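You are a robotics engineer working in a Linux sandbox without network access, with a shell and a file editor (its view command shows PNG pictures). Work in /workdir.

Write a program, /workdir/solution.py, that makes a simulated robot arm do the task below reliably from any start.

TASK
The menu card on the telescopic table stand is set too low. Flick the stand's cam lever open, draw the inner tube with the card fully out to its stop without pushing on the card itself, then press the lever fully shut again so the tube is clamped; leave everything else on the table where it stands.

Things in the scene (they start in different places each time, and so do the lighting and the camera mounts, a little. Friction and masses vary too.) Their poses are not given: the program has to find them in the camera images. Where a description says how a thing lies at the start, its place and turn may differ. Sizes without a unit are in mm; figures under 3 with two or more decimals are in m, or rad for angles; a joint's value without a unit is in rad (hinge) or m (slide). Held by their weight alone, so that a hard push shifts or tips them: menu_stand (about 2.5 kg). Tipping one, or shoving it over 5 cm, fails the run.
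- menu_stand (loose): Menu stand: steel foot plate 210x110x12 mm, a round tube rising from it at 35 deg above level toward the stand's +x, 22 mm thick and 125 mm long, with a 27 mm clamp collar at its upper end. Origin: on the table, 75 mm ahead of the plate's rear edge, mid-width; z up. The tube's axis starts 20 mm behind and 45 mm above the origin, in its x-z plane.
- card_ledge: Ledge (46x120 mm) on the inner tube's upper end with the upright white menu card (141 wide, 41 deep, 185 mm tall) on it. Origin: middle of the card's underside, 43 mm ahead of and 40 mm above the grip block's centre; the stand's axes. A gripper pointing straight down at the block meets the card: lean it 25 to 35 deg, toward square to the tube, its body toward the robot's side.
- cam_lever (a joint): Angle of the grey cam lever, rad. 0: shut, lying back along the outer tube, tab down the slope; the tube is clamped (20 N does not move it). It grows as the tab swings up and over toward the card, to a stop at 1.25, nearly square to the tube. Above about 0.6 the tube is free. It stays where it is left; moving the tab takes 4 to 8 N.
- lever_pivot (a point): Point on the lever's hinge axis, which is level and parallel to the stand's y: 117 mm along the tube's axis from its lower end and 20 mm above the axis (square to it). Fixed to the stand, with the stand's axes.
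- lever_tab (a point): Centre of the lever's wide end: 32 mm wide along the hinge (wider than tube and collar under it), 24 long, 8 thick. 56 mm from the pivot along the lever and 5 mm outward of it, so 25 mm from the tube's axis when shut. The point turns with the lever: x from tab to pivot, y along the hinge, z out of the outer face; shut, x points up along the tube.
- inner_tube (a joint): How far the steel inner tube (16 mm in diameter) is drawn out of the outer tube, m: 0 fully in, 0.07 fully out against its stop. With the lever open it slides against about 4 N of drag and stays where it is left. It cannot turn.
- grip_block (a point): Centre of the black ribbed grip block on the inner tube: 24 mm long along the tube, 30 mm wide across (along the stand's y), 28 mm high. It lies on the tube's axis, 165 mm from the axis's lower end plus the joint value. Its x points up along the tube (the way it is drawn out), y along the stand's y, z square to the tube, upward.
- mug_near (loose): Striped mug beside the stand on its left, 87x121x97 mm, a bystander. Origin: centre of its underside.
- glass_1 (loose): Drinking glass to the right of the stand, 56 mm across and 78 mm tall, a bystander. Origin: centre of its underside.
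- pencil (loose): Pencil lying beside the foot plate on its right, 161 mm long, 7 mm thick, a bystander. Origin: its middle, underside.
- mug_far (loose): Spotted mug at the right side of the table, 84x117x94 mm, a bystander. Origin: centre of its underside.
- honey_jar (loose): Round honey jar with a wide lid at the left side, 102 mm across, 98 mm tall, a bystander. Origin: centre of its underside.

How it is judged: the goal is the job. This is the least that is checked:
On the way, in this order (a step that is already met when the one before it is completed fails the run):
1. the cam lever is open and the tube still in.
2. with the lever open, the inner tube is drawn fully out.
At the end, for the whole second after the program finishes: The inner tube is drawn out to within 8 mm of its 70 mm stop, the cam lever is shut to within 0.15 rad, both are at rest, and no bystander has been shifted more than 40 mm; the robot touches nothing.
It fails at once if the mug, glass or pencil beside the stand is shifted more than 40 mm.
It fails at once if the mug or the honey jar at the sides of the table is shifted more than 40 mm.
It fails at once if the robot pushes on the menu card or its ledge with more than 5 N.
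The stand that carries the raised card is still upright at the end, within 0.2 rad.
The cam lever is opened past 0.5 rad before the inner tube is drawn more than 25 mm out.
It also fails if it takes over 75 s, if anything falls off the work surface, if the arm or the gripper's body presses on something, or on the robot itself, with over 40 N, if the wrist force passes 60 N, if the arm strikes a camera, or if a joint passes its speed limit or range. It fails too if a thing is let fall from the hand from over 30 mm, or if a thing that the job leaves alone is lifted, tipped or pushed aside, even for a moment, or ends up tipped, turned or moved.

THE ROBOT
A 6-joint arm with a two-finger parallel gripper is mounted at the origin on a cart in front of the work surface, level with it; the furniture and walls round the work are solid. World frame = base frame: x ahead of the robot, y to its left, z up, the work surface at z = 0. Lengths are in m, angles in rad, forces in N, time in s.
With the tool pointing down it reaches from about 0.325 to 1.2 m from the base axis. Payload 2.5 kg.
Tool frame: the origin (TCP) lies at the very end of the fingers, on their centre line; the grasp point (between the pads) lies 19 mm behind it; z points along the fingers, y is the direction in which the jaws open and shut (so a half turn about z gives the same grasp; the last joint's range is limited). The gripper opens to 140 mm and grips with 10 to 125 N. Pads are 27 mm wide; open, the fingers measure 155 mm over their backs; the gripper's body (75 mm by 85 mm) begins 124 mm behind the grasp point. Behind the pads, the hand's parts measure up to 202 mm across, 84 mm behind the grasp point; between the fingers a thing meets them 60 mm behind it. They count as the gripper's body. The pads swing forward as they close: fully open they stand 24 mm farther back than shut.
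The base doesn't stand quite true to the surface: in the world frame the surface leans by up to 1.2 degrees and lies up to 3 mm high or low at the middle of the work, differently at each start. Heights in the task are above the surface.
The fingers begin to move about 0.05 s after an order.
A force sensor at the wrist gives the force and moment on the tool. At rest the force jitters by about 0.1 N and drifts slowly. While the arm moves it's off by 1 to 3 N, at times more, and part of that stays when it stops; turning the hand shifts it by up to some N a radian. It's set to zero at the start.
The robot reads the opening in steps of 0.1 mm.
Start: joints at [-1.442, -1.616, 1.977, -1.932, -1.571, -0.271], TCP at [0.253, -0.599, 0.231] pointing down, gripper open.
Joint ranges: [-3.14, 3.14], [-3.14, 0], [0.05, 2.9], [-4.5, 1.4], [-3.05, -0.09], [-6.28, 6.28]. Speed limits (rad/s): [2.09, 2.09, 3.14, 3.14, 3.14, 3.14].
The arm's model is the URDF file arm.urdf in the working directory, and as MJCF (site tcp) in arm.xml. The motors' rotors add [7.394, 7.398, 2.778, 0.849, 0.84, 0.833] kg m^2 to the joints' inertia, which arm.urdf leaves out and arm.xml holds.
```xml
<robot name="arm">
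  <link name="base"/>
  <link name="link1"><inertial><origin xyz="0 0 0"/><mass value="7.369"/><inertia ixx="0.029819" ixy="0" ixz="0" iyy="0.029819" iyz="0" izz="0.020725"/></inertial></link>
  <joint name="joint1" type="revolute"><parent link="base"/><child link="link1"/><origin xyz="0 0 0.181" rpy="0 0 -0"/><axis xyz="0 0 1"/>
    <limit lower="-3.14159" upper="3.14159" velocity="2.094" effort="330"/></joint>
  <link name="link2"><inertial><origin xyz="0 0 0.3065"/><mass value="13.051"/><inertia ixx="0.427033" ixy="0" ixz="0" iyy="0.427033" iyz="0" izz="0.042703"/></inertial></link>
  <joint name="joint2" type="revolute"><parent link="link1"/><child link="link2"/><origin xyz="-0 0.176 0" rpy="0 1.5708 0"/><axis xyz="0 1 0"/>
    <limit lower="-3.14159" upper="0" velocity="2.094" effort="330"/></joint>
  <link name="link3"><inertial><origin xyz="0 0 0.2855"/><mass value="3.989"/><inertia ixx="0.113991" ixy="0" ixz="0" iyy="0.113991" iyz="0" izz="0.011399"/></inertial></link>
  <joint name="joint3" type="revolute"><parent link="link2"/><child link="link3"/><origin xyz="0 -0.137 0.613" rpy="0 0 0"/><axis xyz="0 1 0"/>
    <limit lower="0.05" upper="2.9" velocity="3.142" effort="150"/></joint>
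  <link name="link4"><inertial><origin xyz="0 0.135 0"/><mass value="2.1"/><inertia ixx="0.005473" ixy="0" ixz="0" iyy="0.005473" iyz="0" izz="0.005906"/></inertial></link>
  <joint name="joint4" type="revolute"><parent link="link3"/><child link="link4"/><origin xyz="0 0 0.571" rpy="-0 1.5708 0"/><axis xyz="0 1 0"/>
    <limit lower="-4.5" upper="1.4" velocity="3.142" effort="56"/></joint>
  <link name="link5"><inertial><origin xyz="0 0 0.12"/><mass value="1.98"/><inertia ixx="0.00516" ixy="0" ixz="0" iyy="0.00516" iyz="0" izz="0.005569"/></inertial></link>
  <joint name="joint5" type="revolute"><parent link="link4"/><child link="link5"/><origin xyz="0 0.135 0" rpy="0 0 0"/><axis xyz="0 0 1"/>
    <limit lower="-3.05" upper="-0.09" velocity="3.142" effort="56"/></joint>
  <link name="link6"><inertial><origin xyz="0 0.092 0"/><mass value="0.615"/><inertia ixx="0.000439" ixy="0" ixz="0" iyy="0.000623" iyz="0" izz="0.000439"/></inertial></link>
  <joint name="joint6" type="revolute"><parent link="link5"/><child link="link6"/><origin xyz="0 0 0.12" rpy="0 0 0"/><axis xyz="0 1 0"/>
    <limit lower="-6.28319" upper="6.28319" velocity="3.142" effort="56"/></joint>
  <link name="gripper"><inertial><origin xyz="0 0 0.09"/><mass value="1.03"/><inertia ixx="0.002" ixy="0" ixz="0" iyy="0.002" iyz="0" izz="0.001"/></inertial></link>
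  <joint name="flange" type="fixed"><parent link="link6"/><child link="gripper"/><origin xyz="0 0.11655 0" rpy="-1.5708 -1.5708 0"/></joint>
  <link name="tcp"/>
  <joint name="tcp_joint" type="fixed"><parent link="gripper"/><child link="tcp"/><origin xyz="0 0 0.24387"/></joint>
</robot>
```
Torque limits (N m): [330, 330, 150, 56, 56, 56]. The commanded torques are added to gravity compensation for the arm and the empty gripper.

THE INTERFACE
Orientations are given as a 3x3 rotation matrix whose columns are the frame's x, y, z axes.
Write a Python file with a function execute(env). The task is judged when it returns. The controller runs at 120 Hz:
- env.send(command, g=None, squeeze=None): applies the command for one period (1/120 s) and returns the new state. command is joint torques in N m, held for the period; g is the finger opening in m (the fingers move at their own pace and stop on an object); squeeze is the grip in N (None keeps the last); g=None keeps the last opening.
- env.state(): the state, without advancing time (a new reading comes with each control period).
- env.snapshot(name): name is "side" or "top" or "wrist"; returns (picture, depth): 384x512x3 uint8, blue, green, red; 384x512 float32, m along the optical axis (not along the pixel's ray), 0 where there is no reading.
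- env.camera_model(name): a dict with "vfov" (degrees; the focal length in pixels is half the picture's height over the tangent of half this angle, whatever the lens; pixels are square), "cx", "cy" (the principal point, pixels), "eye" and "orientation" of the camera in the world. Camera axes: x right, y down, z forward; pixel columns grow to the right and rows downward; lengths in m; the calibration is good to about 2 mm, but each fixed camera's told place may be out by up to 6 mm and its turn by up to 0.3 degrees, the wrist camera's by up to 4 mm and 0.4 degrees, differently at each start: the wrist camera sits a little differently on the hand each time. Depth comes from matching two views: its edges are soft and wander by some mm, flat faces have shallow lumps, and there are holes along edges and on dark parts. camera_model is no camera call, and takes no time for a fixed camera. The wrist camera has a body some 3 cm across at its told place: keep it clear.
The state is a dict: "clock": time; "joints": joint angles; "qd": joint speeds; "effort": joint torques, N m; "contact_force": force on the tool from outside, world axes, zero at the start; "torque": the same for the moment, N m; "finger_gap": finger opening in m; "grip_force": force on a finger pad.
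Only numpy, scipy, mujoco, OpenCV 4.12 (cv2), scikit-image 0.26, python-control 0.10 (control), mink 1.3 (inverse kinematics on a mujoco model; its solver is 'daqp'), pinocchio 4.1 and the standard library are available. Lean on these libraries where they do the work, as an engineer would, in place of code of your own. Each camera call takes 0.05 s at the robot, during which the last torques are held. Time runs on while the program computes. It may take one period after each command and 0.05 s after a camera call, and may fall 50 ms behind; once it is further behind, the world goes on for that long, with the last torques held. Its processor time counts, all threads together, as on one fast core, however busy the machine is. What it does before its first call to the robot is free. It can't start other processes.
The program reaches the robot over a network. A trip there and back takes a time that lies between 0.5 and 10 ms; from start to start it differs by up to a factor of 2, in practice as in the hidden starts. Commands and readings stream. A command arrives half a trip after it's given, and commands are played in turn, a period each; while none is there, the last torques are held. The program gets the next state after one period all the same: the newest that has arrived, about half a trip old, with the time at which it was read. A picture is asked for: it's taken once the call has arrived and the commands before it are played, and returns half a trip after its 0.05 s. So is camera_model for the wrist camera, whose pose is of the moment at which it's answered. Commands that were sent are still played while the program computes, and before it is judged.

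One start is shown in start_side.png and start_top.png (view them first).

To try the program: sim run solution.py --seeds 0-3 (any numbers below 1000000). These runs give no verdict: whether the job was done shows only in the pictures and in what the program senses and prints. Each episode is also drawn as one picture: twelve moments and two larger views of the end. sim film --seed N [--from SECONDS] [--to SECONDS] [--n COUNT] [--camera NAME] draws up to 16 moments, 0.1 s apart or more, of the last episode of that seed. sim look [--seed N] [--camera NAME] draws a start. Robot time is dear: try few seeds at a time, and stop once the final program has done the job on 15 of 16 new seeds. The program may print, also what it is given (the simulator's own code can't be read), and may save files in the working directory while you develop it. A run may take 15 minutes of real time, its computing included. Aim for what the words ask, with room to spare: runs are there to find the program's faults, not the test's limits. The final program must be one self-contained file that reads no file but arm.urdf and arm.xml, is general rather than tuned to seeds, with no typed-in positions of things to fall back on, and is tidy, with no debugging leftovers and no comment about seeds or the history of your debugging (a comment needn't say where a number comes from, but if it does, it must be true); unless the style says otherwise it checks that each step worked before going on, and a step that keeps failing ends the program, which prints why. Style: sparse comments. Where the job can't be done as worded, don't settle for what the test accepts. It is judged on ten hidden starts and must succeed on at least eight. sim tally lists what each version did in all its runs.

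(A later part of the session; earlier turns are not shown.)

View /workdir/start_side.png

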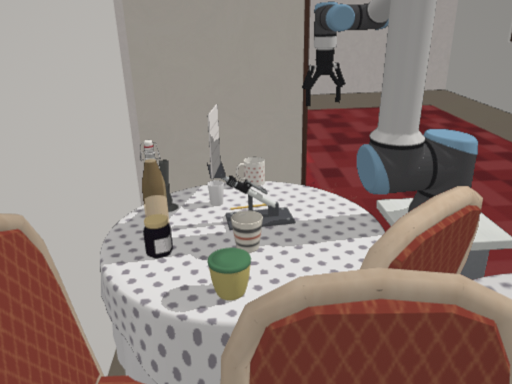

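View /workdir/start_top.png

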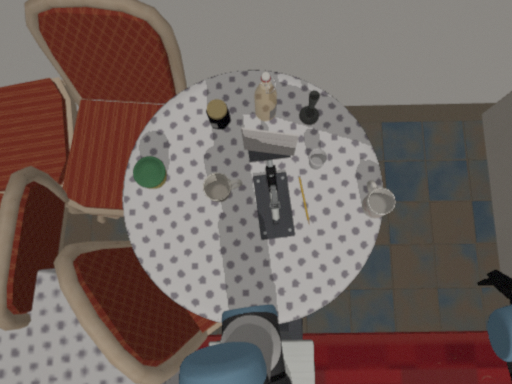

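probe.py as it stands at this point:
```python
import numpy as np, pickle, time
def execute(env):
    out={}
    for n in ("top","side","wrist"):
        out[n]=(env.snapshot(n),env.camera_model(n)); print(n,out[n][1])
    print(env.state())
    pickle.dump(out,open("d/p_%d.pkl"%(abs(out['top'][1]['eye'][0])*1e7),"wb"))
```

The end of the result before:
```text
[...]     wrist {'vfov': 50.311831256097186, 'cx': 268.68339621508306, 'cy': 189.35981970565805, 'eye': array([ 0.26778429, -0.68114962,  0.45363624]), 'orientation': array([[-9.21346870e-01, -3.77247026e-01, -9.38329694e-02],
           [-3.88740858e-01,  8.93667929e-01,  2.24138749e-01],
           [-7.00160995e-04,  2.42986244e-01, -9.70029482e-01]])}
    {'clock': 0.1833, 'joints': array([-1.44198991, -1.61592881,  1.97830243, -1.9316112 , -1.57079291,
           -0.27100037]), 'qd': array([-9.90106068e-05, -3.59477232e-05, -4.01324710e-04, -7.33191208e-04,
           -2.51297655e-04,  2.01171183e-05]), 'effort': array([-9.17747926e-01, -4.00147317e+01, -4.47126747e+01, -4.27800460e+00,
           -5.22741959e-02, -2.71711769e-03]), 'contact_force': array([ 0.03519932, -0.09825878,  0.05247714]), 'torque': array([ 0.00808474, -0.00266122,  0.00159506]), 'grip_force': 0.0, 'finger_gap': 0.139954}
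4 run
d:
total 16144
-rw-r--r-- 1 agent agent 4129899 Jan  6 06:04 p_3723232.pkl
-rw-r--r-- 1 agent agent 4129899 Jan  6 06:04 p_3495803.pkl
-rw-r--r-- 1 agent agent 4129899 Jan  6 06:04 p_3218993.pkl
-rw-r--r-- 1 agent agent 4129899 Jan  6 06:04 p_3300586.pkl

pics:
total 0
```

```bash
cd /workdir; cat > v.py <<'E'
import numpy as np,pickle,glob,cv2
def cloud(d,m):
    f=192/np.tan(np.radians(m['vfov'])/2);v,u=np.mgrid[:384,:512]
    return np.stack([(u-m['cx'])/f*d,(v-m['cy'])/f*d,d],-1)@m['orientation'].T+m['eye']
if __name__=="__main__":
  rows=[]
  for f in sorted(glob.glob('d/p_*')):
    o=pickle.load(open(f,'rb'));r=[]
    for n,sl in(('top',np.s_[80:280,160:360]),('side',np.s_[90:290,130:330])):
        (im,d),m=o[n];P=cloud(d,m)
        h=cv2.applyColorMap(np.clip((P[...,2]+.02)/.25*255,0,255).astype('u1'),cv2.COLORMAP_TURBO);h[d==0]=0
        r+=[cv2.resize(x[sl],None,fx=2.2,fy=2.2,interpolation=cv2.INTER_CUBIC) for x in(im,h)]
    rows.append(np.hstack(r))
  cv2.imwrite('a.png',np.vstack(rows))
  cv2.imwrite('b.png',o['wrist'][0][0])
E
python3 v.py
```

View /workdir/a.png

View /workdir/b.png

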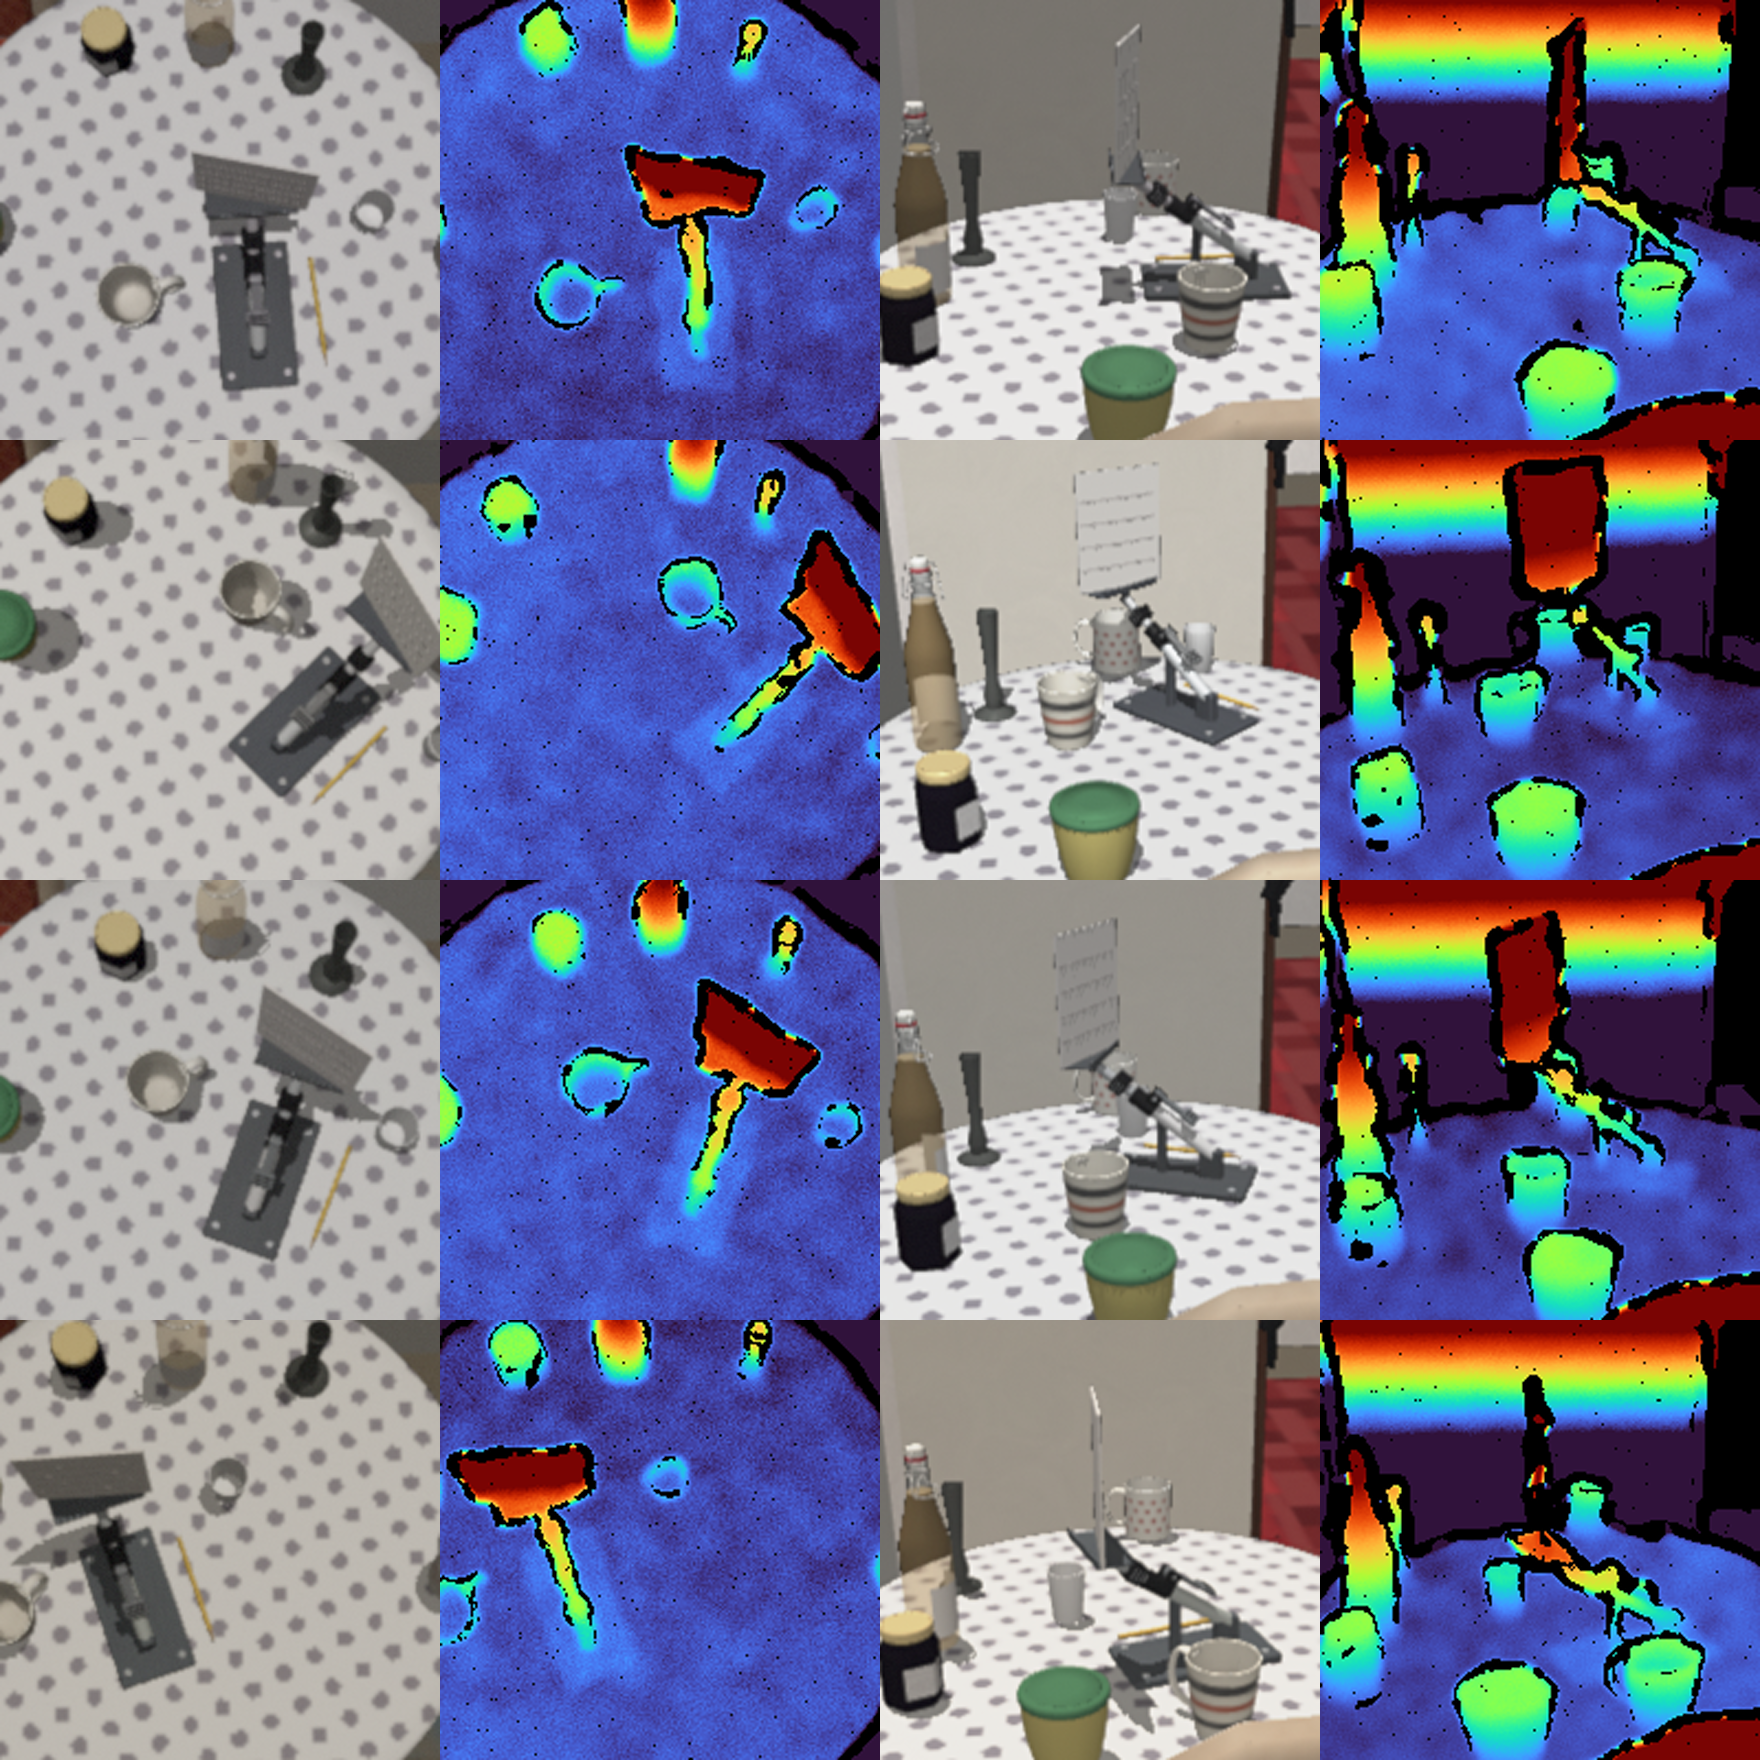

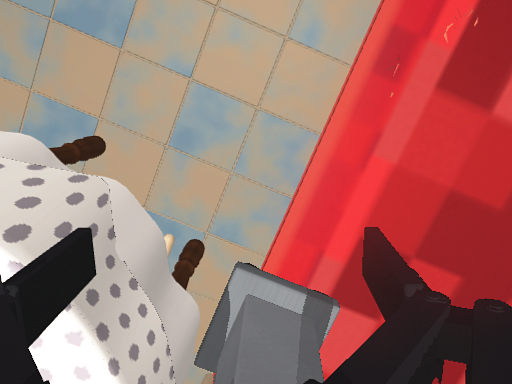

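```bash
cd /workdir; cat > base.py <<'E'
"""Raise the menu card: open the stand's cam lever, draw the tube out, press the lever shut."""
import os

import cv2
import mujoco
import numpy as np
from scipy import ndimage
from scipy.optimize import least_squares
from scipy.spatial.transform import Rotation

DT = 1 / 120

# The stand, in its own frame.
SLOPE = np.radians(35)
ALONG = np.array([np.cos(SLOPE), 0, np.sin(SLOPE)])
ACROSS = np.array([0.0, 1, 0])
SQUARE = np.array([-np.sin(SLOPE), 0, np.cos(SLOPE)])
TUBE_START = np.array([-0.020, 0, 0.045])
PIVOT = TUBE_START + 0.117 * ALONG + 0.020 * SQUARE
BLOCK = TUBE_START + 0.165 * ALONG
PLATE_REAR, PLATE_FRONT, PLATE_SIDE, PLATE_TOP = -0.075, 0.135, 0.055, 0.012
TAB_WIDTH, BLOCK_WIDTH, STROKE = 0.032, 0.030, 0.070


class StepFailed(Exception):
    pass


def turn(axis, angle):
    return Rotation.from_euler(axis, angle).as_matrix()


def ease(x):
    x = np.clip(x, 0, 1)
    return x**3 * (10 - 15 * x + 6 * x * x)


class Frame:
    def __init__(self, origin, axes):
        self.origin, self.axes = np.asarray(origin), np.asarray(axes)

    def to_world(self, points):
        return points @ self.axes.T + self.origin

    def to_local(self, points):
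        return (points - self.origin) @ self.axes

    def moved(self, x, y, yaw):
        return Frame(self.to_world(np.array([x, y, 0])), self.axes @ turn("z", yaw))


class View:
    def __init__(self, picture, depth, model):
        self.grey = cv2.cvtColor(picture, cv2.COLOR_BGR2GRAY).astype(np.float32)
        self.camera = Frame(model["eye"], model["orientation"])
        self.focal = depth.shape[0] / 2 / np.tan(np.radians(model["vfov"]) / 2)
        self.centre = np.array([model["cx"], model["cy"]])
        rows, cols = np.nonzero(depth)
        rays = np.c_[(np.c_[cols, rows] - self.centre) / self.focal, np.ones(len(rows))]
        self.points = self.camera.to_world(rays * depth[rows, cols, None])

    def brightness(self, points):
        local = self.camera.to_local(points)
        pixels = local[..., :2] / local[..., 2:] * self.focal + self.centre
        return ndimage.map_coordinates(self.grey, [pixels[..., 1], pixels[..., 0]], order=1, cval=np.nan)


def fit_table(points):
    points = points[(np.abs(points[:, 2]) < 0.03) & (points[:, 0] > 0.25)][::7]
    if len(points) < 200:
        raise StepFailed("the table is not in view")
    design = np.c_[points[:, :2], np.ones(len(points))]
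    plane = np.array([0, 0, np.median(points[:, 2])])
    for band in (0.015, 0.008, 0.005, 0.004, 0.003):
        near = np.abs(design @ plane - points[:, 2]) < band
        plane = np.linalg.lstsq(design[near], points[near, 2], rcond=None)[0]
    tilt = Rotation.align_vectors([[-plane[0], -plane[1], 1]], [[0, 0, 1]])[0]
    return Frame([0, 0, plane[2]], tilt.as_matrix())


def find_stand(view):
    """Vote for a narrow ridge at the tube's slope: each height layer has one vote per pose."""
    table = fit_table(view.points)
    points = table.to_local(view.points)
    cell, size, corner = 0.008, 150, np.array([0.1, -0.6])
    points = points[(points[:, 2] > 0.06) & (points[:, 2] < 0.16)]
    points = points[np.all((points[:, :2] > corner) & (points[:, :2] < corner + cell * size), axis=1)]
    crest = TUBE_START + 0.018 * SQUARE
    ahead = crest[0] + (points[:, 2] - crest[2]) / np.tan(SLOPE)
    return table, points, ahead
E
cat > t1.py <<'E'
from base import *
import pickle,glob,time
def find(view):
    table=fit_table(view.points)
    loc=table.to_local(view.points)
    low=np.abs(loc[:,2]-0.006)<0.02
    g=view.brightness(view.points[low]); cloth=np.nanmedian(g)
    cell=.005
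    bins=[np.arange(.2,1.2,cell),np.arange(-.6,.6,cell)]
    dark=np.where(g<0.6*cloth,1.,-1.)
    D=np.histogram2d(*loc[low,:2].T,bins,weights=dark)[0]/np.maximum(1,np.histogram2d(*loc[low,:2].T,bins)[0])
    return table,D,cloth
r=[]
for f in sorted(glob.glob('d/p_*')):
    o=pickle.load(open(f,'rb'));v=View(*o['top'][0],o['top'][1])
    t,D,c=find(v);print(t.origin,t.axes[:,2],c);r.append(D[::-1,::-1]*127+127)
cv2.imwrite('a.png',cv2.resize(np.hstack(r),None,fx=2,fy=2))
m=mujoco.MjModel.from_xml_path('arm.xml');d=mujoco.MjData(m);d.qpos[:]=[-1.44199277, -1.61594108,  1.97830567, -1.9316101 , -1.57079668,-0.27099991];mujoco.mj_forward(m,d)
R=d.site_xmat[0].reshape(3,3);w=o['wrist'][1];print(R,R.T@(w['eye']-d.site_xpos[0]),R.T@w['orientation'])
E
python3 t1.py
```

View /workdir/a.png

```text
[ 0.          0.         -0.01129654] [-0.01748996 -0.00174692  0.99984551] 183.0
[0.         0.         0.00062884] [-0.00400142 -0.01287991  0.99990904] 188.0
[0.         0.         0.00201538] [-3.12510116e-04 -1.01110943e-02  9.99948833e-01] 181.0
[0.         0.         0.00964607] [ 0.01660365 -0.00242379  0.99985921] 178.0
[[ 3.89240549e-01 -9.21136121e-01 -2.03876204e-04]
 [-9.21134920e-01 -3.89240383e-01  1.54378007e-03]
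 [-1.50138844e-03 -4.13104311e-04 -9.99998788e-01]] [ 0.08188977  0.01853609 -0.22341055] [[-5.55873451e-04 -9.70392869e-01 -2.41531303e-01]
 [ 9.99999805e-01 -4.70958406e-04 -4.09299590e-04]
 [ 2.83430206e-04 -2.41531484e-01  9.70392942e-01]]
[ WARN:0@1.868] global loadsave.cpp:1063 imwrite_ Unsupported depth image for selected encoder is fallbacked to CV_8U.
```

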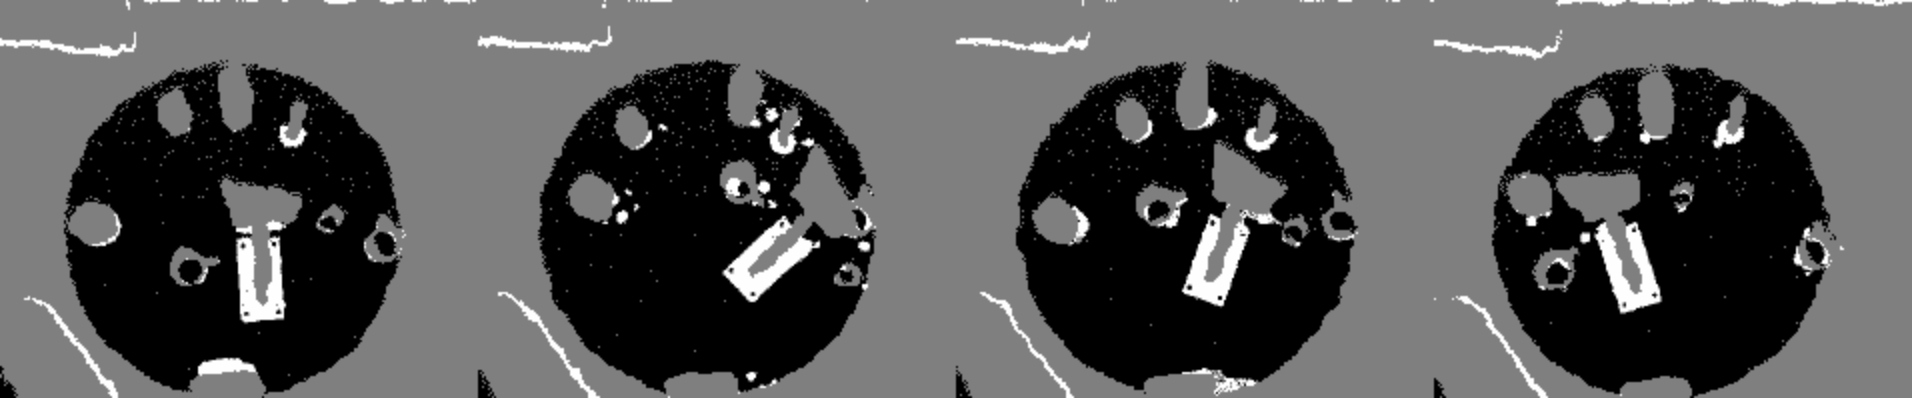

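```bash
cd /workdir; python3 - <<'E'
s=open('base.py').read()
s=s[:s.index('def find_stand')]
s+='''def find_stand(view):
    """Match a plan of the stand (dark plate, sloping tube, tall card) at every place and heading."""
    table = fit_table(view.points)
    points = table.to_local(view.points)
    points = points[points[:, 2] > -0.014]
    height, grey = points[:, 2], view.brightness(table.to_world(points))
    low = height < 0.026
    dark = grey < 0.6 * np.nanmedian(grey[low])
    layers = [low * (2.0 * dark - 1), (height > 0.05) & (height < 0.11),
              (height > 0.11) & (height < 0.17), (height > 0.17) & (height < 0.38)]
    cell = 0.005
    bins = [np.arange(0.1, 1.2, cell), np.arange(-0.6, 0.6, cell)]
    count = np.maximum(np.histogram2d(*points[:, :2].T, bins)[0], 1)
    plan = np.dstack([np.histogram2d(*points[:, :2].T, bins, weights=1.0 * w)[0] / count for w in layers])
    east, north = np.mgrid[-40:41, -40:41] * cell
    matches = []
    for yaw in np.radians(np.arange(-180, 180, 4)):
        x = east * np.cos(yaw) + north * np.sin(yaw)
        y = np.abs(north * np.cos(yaw) - east * np.sin(yaw))
        outside = np.maximum.reduce([PLATE_REAR - x, x - PLATE_FRONT, y - PLATE_SIDE])
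        template = np.dstack([((outside < 0) & (y > 0.018)) - 0.5 * ((outside > 0) & (outside < 0.012)),
                              (y < 0.012) & (x > -0.02) & (x < 0.03),
                              (y < 0.012) & (x > 0.03) & (x < 0.13),
                              0.5 * ((y < 0.07) & (x > 0.135) & (x < 0.18))]).astype(np.float32)
        score = cv2.matchTemplate(plan.astype(np.float32), template, cv2.TM_CCORR) / np.abs(template).sum()
        i, j = np.unravel_index(score.argmax(), score.shape)
        matches.append((score[i, j], bins[0][i + 40] + cell / 2, bins[1][j + 40] + cell / 2, yaw))
    score, *pose = max(matches)
    print("DBG coarse", score, pose)
    if score < 0.35:
        raise StepFailed("the stand was not found in the top picture")
    return table.moved(*pose)


class Arm:
    """Joint servo that follows a stream of tool poses."""

    KP, KD, KI = 400.0, 32.0, 1600.0

    def __init__(self, env):
        self.model = mujoco.MjModel.from_xml_path("arm.xml")
        self.data = mujoco.MjData(self.model)
        self.env = env
        self.state = env.state()
        self.q = self.state["joints"].copy()
        self.qd, self.qdd, self.integral, self.force = np.zeros(6), np.zeros(6), np.zeros(6), np.zeros(3)
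        self.target = self.forward(self.q)
        self.gap, self.squeeze = 0.14, 20.0
        self.log = []  # DBG

    def forward(self, q):
        self.data.qpos[:] = q
        mujoco.mj_kinematics(self.model, self.data)
        return Frame(self.data.site_xpos[0].copy(), self.data.site_xmat[0].reshape(3, 3).copy())

    def inverse(self, pose, q):
        jacobian = np.zeros((6, 6))
        for _ in range(2):
            now = self.forward(q)
            mujoco.mj_comPos(self.model, self.data)
            mujoco.mj_jacSite(self.model, self.data, jacobian[:3], jacobian[3:], 0)
            twist = Rotation.from_matrix(pose.axes @ now.axes.T).as_rotvec()
            q = q + np.linalg.solve(jacobian, np.r_[pose.origin - now.origin, twist])
        return q

    @property
    def tip(self):
        return self.forward(self.state["joints"]).origin

    def step(self, pose):
        q = self.inverse(pose, self.q)
        qd = (q - self.q) / DT
        low, high = self.model.jnt_range.T
        if np.any(q < low + 0.03) or np.any(q > high - 0.03) or np.abs(qd).max() > 1.8:
            raise StepFailed("the motion is beyond the arm's range or speed")
        self.qdd += 0.4 * (np.clip((qd - self.qd) / DT, -5, 5) - self.qdd)
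        error = self.q - self.qd * DT - self.state["joints"]
        self.integral = np.clip(self.integral + self.KI * error * DT, -8, 8)
        self.data.qpos[:], self.data.qvel[:] = q, qd
        self.data.qacc[:] = self.qdd + self.KP * error + self.KD * (self.qd - self.state["qd"]) + self.integral
        mujoco.mj_inverse(self.model, self.data)
        torque = self.data.qfrc_inverse.copy()
        self.state = self.env.send(torque, g=self.gap, squeeze=self.squeeze)
        self.q, self.qd, self.target = q, qd, pose
        self.force += 0.25 * (self.state["contact_force"] - self.force)
        s = self.state; self.log.append(np.r_[s["clock"], q, s["joints"], s["qd"], torque, pose.origin, self.tip, s["contact_force"], s["finger_gap"], s["grip_force"], qd])  # DBG

    def hold(self, seconds):
        for _ in range(round(seconds / DT)):
            self.step(self.target)

    def move(self, origin, axes=None, speed=0.12):
        start = self.target
        axes = start.axes if axes is None else axes
        twist = Rotation.from_matrix(axes @ start.axes.T).as_rotvec()
        seconds = max(0.6, np.linalg.norm(origin - start.origin) / speed, np.linalg.norm(twist) / 0.6)
        for share in ease(np.linspace(0, 1, round(seconds / DT))):
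            self.step(Frame(start.origin + share * (origin - start.origin),
                            Rotation.from_rotvec(share * twist).as_matrix() @ start.axes))

    def look(self, camera):
        self.hold(0.4)
        model = self.env.camera_model(camera)
        shot = self.env.snapshot(camera)
        self.shots = getattr(self, "shots", []) + [(camera, shot, model)]  # DBG
        return View(*shot, model)


def hand_axes(stand, lean):
    """Jaws across the stand, camera toward the card, body leaning back by `lean`."""
    return stand.axes @ turn("y", -lean) @ np.diag([1.0, -1, -1])
'''
open('base.py','w').write(s)
open('probe.py','w').write(s+'''
def execute(env):
    import pickle
    arm=Arm(env)
    stand=find_stand(arm.look("top"));print(env.state()['clock'])
    arm.move(np.r_[arm.target.origin[:2],.45],speed=.2)
    arm.move(stand.to_world(np.array([0,0,.45])),hand_axes(stand,np.radians(14)),speed=.25)
    arm.move(stand.to_world(np.array([0,0,.19])),speed=.2)
    arm.look("wrist")
    arm.gap=0.06
    arm.move(stand.to_world(np.array([0.01,0,.15])),speed=.02)
    arm.look("wrist")
    arm.move(stand.to_world(BLOCK+.06*SQUARE),hand_axes(stand,np.radians(33)),speed=.03)
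    arm.gap=0;arm.hold(1)
    arm.look("wrist")
    pickle.dump((arm.shots,np.array(arm.log),stand.origin,stand.axes),open("d/w_%d.pkl"%(abs(arm.shots[0][2]['eye'][0])*1e7),"wb"))
''')
E
sim run probe.py --seeds 0-2; python3 - <<'E'
from v import *
rows=[]
for f in sorted(glob.glob('d/w_*')):
    sh,L,o,A=pickle.load(open(f,'rb'));r=[s[1][0] for s in sh[1:]]
    d=sh[1][1][1];P=cloud(d,sh[1][2]);h=cv2.applyColorMap(np.clip((P[...,2]+.02)/.25*255,0,255).astype('u1'),cv2.COLORMAP_TURBO);h[d==0]=0
    rows.append(np.hstack([h]+r))
cv2.imwrite('a.png',np.vstack(rows))
import matplotlib.pyplot as p
f,a=p.subplots(5,figsize=(14,12));t=L[:,0]
a[0].plot(t,L[:,1:7]-L[:,7:13]);a[1].plot(t,L[:,13:19]);a[2].plot(t,L[:,19:25]);a[3].plot(t,L[:,25:28]-L[:,28:31]);a[4].plot(t,L[:,31:34]);p.savefig('b.png')
E
```

View /workdir/a.png

View /workdir/b.png

```text
seed 0: stopped at 2.44 s: the force at the wrist passed 60 N (2.44 s, 0.42 s of it while the program computed)
  peaks (forces smoothed over 0.04 s; joint_speed as a share of its limit): {'wrist_N': 60.1, 'joint_speed': 0.22}
  printed:
    DBG coarse 0.7379206 [np.float64(0.5175000000000003), np.float64(-0.04749999999999949), np.float64(-0.3490658503988659)]
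    0.8917
seed 1: stopped at 2.50 s: the force at the wrist passed 60 N (2.5 s, 0.49 s of it while the program computed)
  peaks (forces smoothed over 0.04 s; joint_speed as a share of its limit): {'wrist_N': 62.05, 'joint_speed': 0.22}
  printed:
    DBG coarse 0.71660656 [np.float64(0.49750000000000033), np.float64(0.09750000000000064), np.float64(0.2792526803190927)]
    0.9583
seed 2: stopped at 2.49 s: the force at the wrist passed 60 N (2.49 s, 0.28 s of it while the program computed)
  peaks (forces smoothed over 0.04 s; joint_speed as a share of its limit): {'wrist_N': 60.53, 'joint_speed': 0.26}
  printed:
    DBG coarse 0.75336826 [np.float64(0.5275000000000003), np.float64(-0.10749999999999954), np.float64(-0.8377580409572782)]
    0.75
seed 0 drawn, picture: /workdir/pics/film_7_0.png
seed 1 drawn, picture: /workdir/pics/film_7_1.png
seed 2 drawn, picture: /workdir/pics/film_7_2.png
3 run
Traceback (most recent call last):
  File "<stdin>", line 7, in <module>
ValueError: need at least one array to concatenate
```

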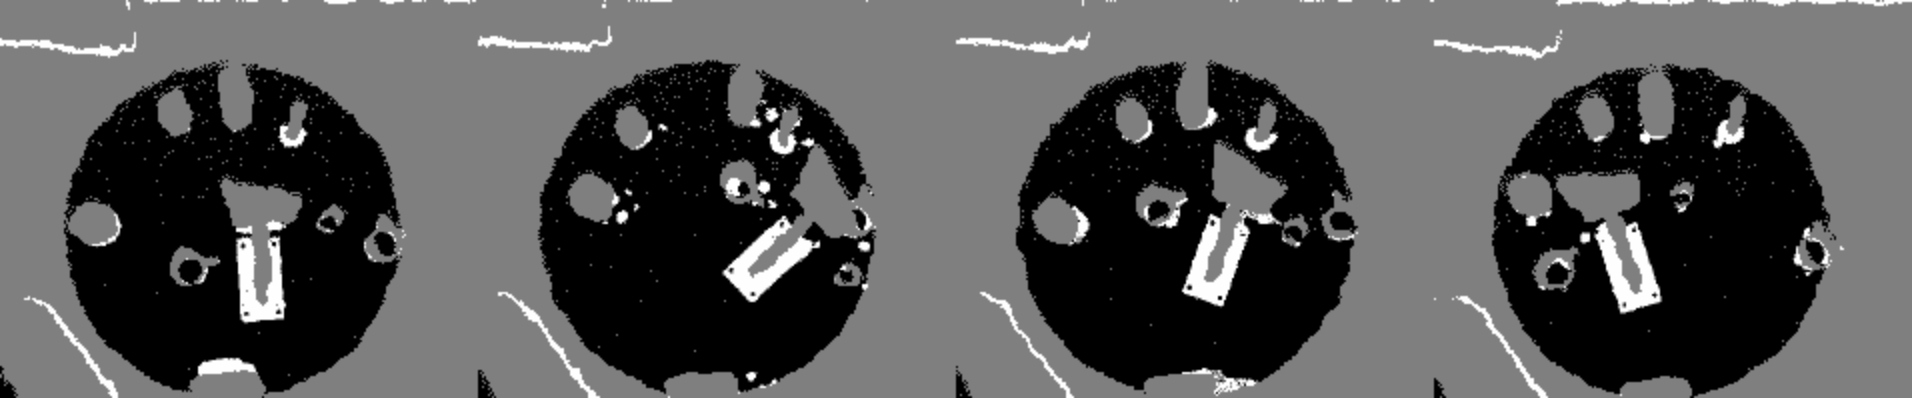

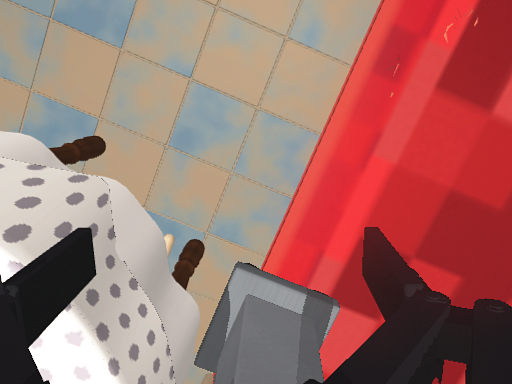

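```bash
cd /workdir; sed -i 's/^        self.data = mujoco.MjData(self.model)/        self.model.opt.gravity[:] = 0\n&/' base.py probe.py
cat > v2.py <<'E'
from v import *
rows=[]
for f in sorted(glob.glob('d/w_*')):
    sh,L,o,A=pickle.load(open(f,'rb'));r=[s[1][0] for s in sh[1:]]
    d=sh[1][1][1];P=cloud(d,sh[1][2]);h=cv2.applyColorMap(np.clip((P[...,2]+.02)/.25*255,0,255).astype('u1'),cv2.COLORMAP_TURBO);h[d==0]=0
    rows.append(np.hstack([h]+r))
cv2.imwrite('a.png',np.vstack(rows))
import matplotlib.pyplot as p
f,a=p.subplots(5,figsize=(14,12));t=L[:,0]
a[0].plot(t,L[:,1:7]-L[:,7:13]);a[1].plot(t,L[:,13:19]);a[2].plot(t,L[:,19:25]);a[3].plot(t,L[:,25:28]-L[:,28:31]);a[4].plot(t,L[:,31:34]);p.savefig('b.png')
E
sim run probe.py --seeds 0; python3 v2.py
```

View /workdir/pics/film_7_0.png

```text
seed 0: ran (13.97 s, 0.23 s of it while the program computed)
  peaks (forces smoothed over 0.04 s; joint_speed as a share of its limit): {'wrist_N': 6.39, 'joint_speed': 0.43}
  printed:
    DBG coarse 0.7380542 [np.float64(0.5175000000000003), np.float64(-0.04749999999999949), np.float64(-0.3490658503988659)]
    0.6917
seed 0 drawn, picture: /workdir/pics/film_8_0.png
1 run
```

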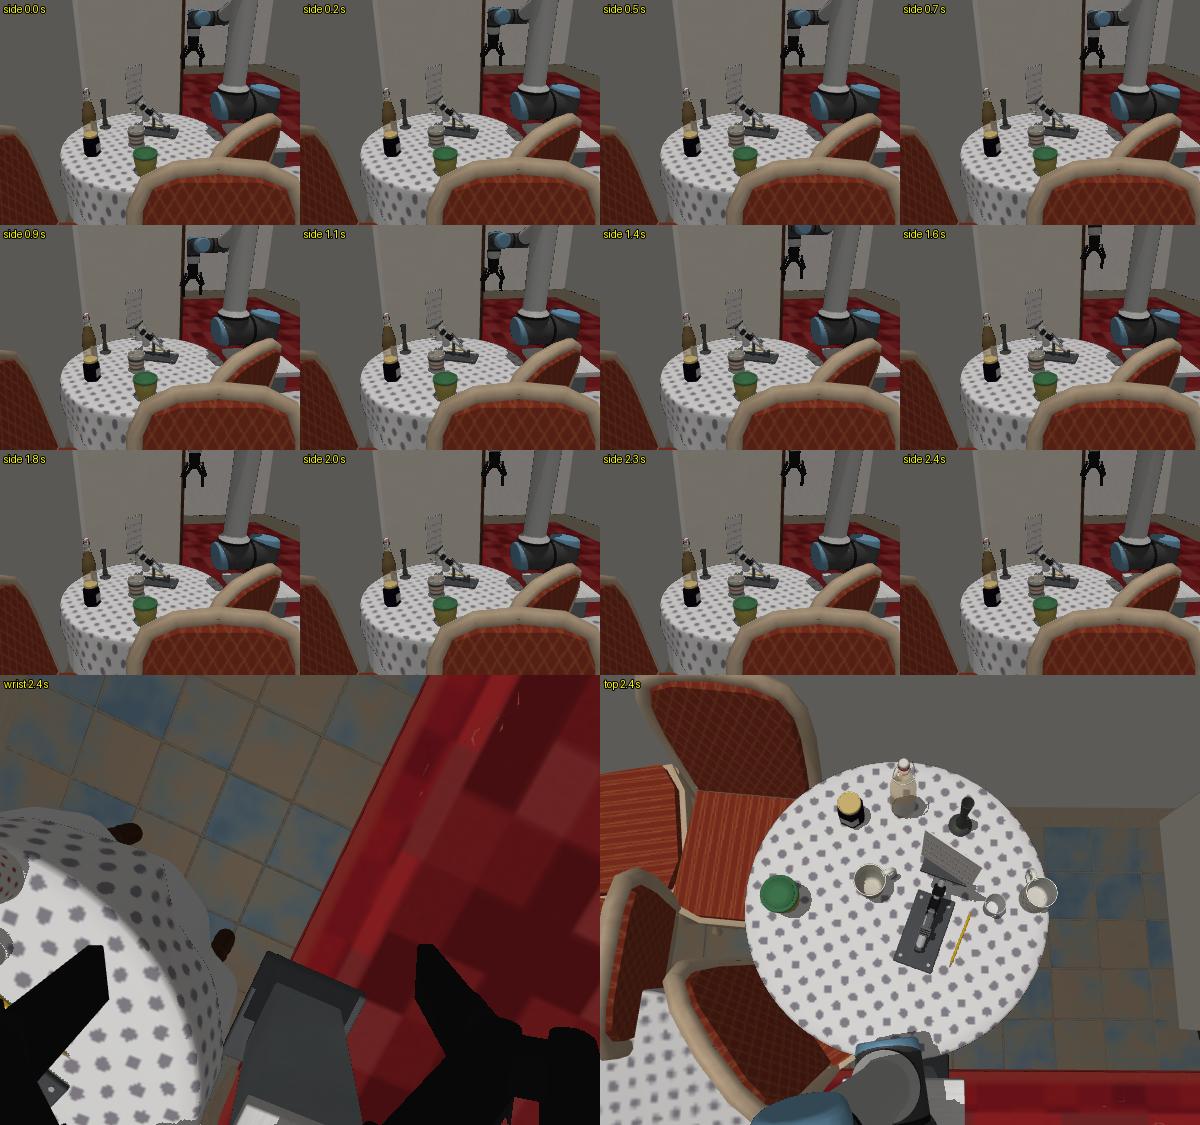

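View /workdir/b.png

View /workdir/a.png

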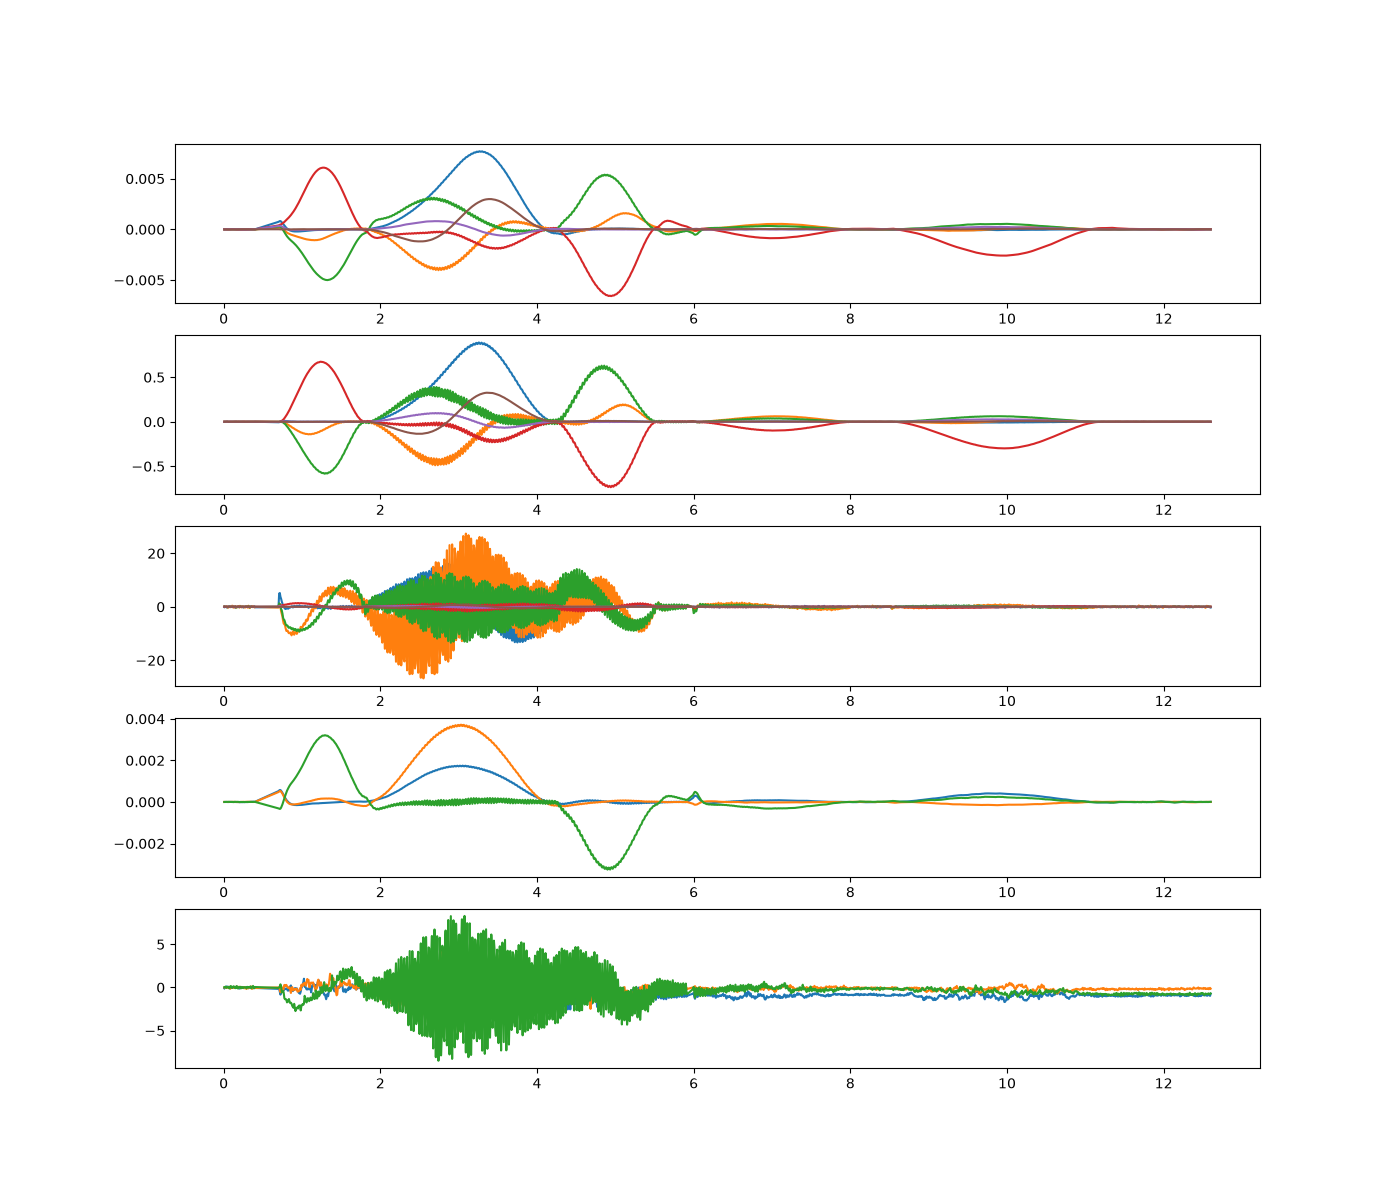

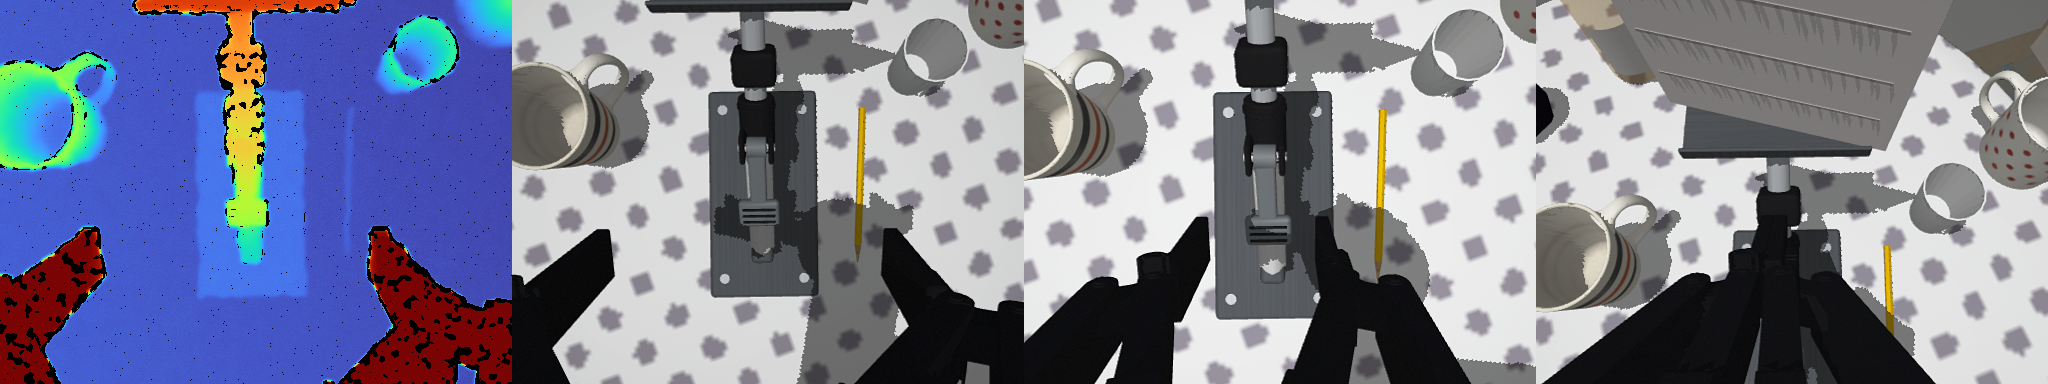

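```bash
cd /workdir; python3 - <<'E'
from v import *
import mujoco
sh,L,o,A=pickle.load(open(glob.glob('d/w_*')[0],'rb'))
import matplotlib.pyplot as p
f,a=p.subplots(4,figsize=(14,11));t=L[:,0]
k=(t>1.7)&(t<2.8)
a[0].plot(t[k],(L[:,13:19]-L[:,36:42])[k],'.-');a[1].plot(t[k],L[k,19:25],'.-');a[2].plot(t[1:],np.diff(t));a[2].set_ylim(0,.03)
k=(t>2.4)&(t<4.0);n=k.sum();w=np.hanning(n)[:,None]
V=np.fft.rfft((L[:,13:19]-L[:,36:42])[k]*w,axis=0);T=np.fft.rfft(L[k,19:25]*w,axis=0);Q=np.fft.rfft((L[:,7:13]-L[:,1:7])[k]*w,axis=0);fr=np.fft.rfftfreq(n,1/120)
a[3].semilogy(fr,abs(V));p.savefig('b.png');i=abs(V[:,1]).argmax()
m=mujoco.MjModel.from_xml_path('arm.xml');d=mujoco.MjData(m);d.qpos[:]=L[k][n//2,1:7];mujoco.mj_forward(m,d)
M=np.zeros((6,6))
for j in range(6): mujoco.mj_mulM(m,d,M[j],np.eye(6)[j])
np.set_printoptions(precision=3,suppress=True)
acc=np.linalg.solve(M,T[i]);H=V[i]/acc*1j*2*np.pi*fr[i];print(fr[i],abs(H),np.degrees(np.angle(H)));print(M)
H=V[i]/(Q[i]*1j*2*np.pi*fr[i]);print(abs(H),np.degrees(np.angle(H)))
E
```

View /workdir/b.png

```text
28.900523560209425 [5.699 5.628 5.74  5.764 5.847 6.155] [-5.502 -5.967 -4.58  -4.62  -2.706 -4.801]
[[ 9.29  -1.291 -0.036  0.039  0.115 -0.002]
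 [-1.291 13.179  1.699  0.119 -0.01   0.   ]
 [-0.036  1.699  5.702  0.365 -0.014  0.   ]
 [ 0.039  0.119  0.365  0.963 -0.002  0.   ]
 [ 0.115 -0.01  -0.014 -0.002  0.897 -0.   ]
 [-0.002  0.     0.     0.    -0.     0.835]]
[1.692 1.723 2.565 2.156 3.402 1.32 ] [171.438 164.259 137.337 134.156 178.755 115.585]
```

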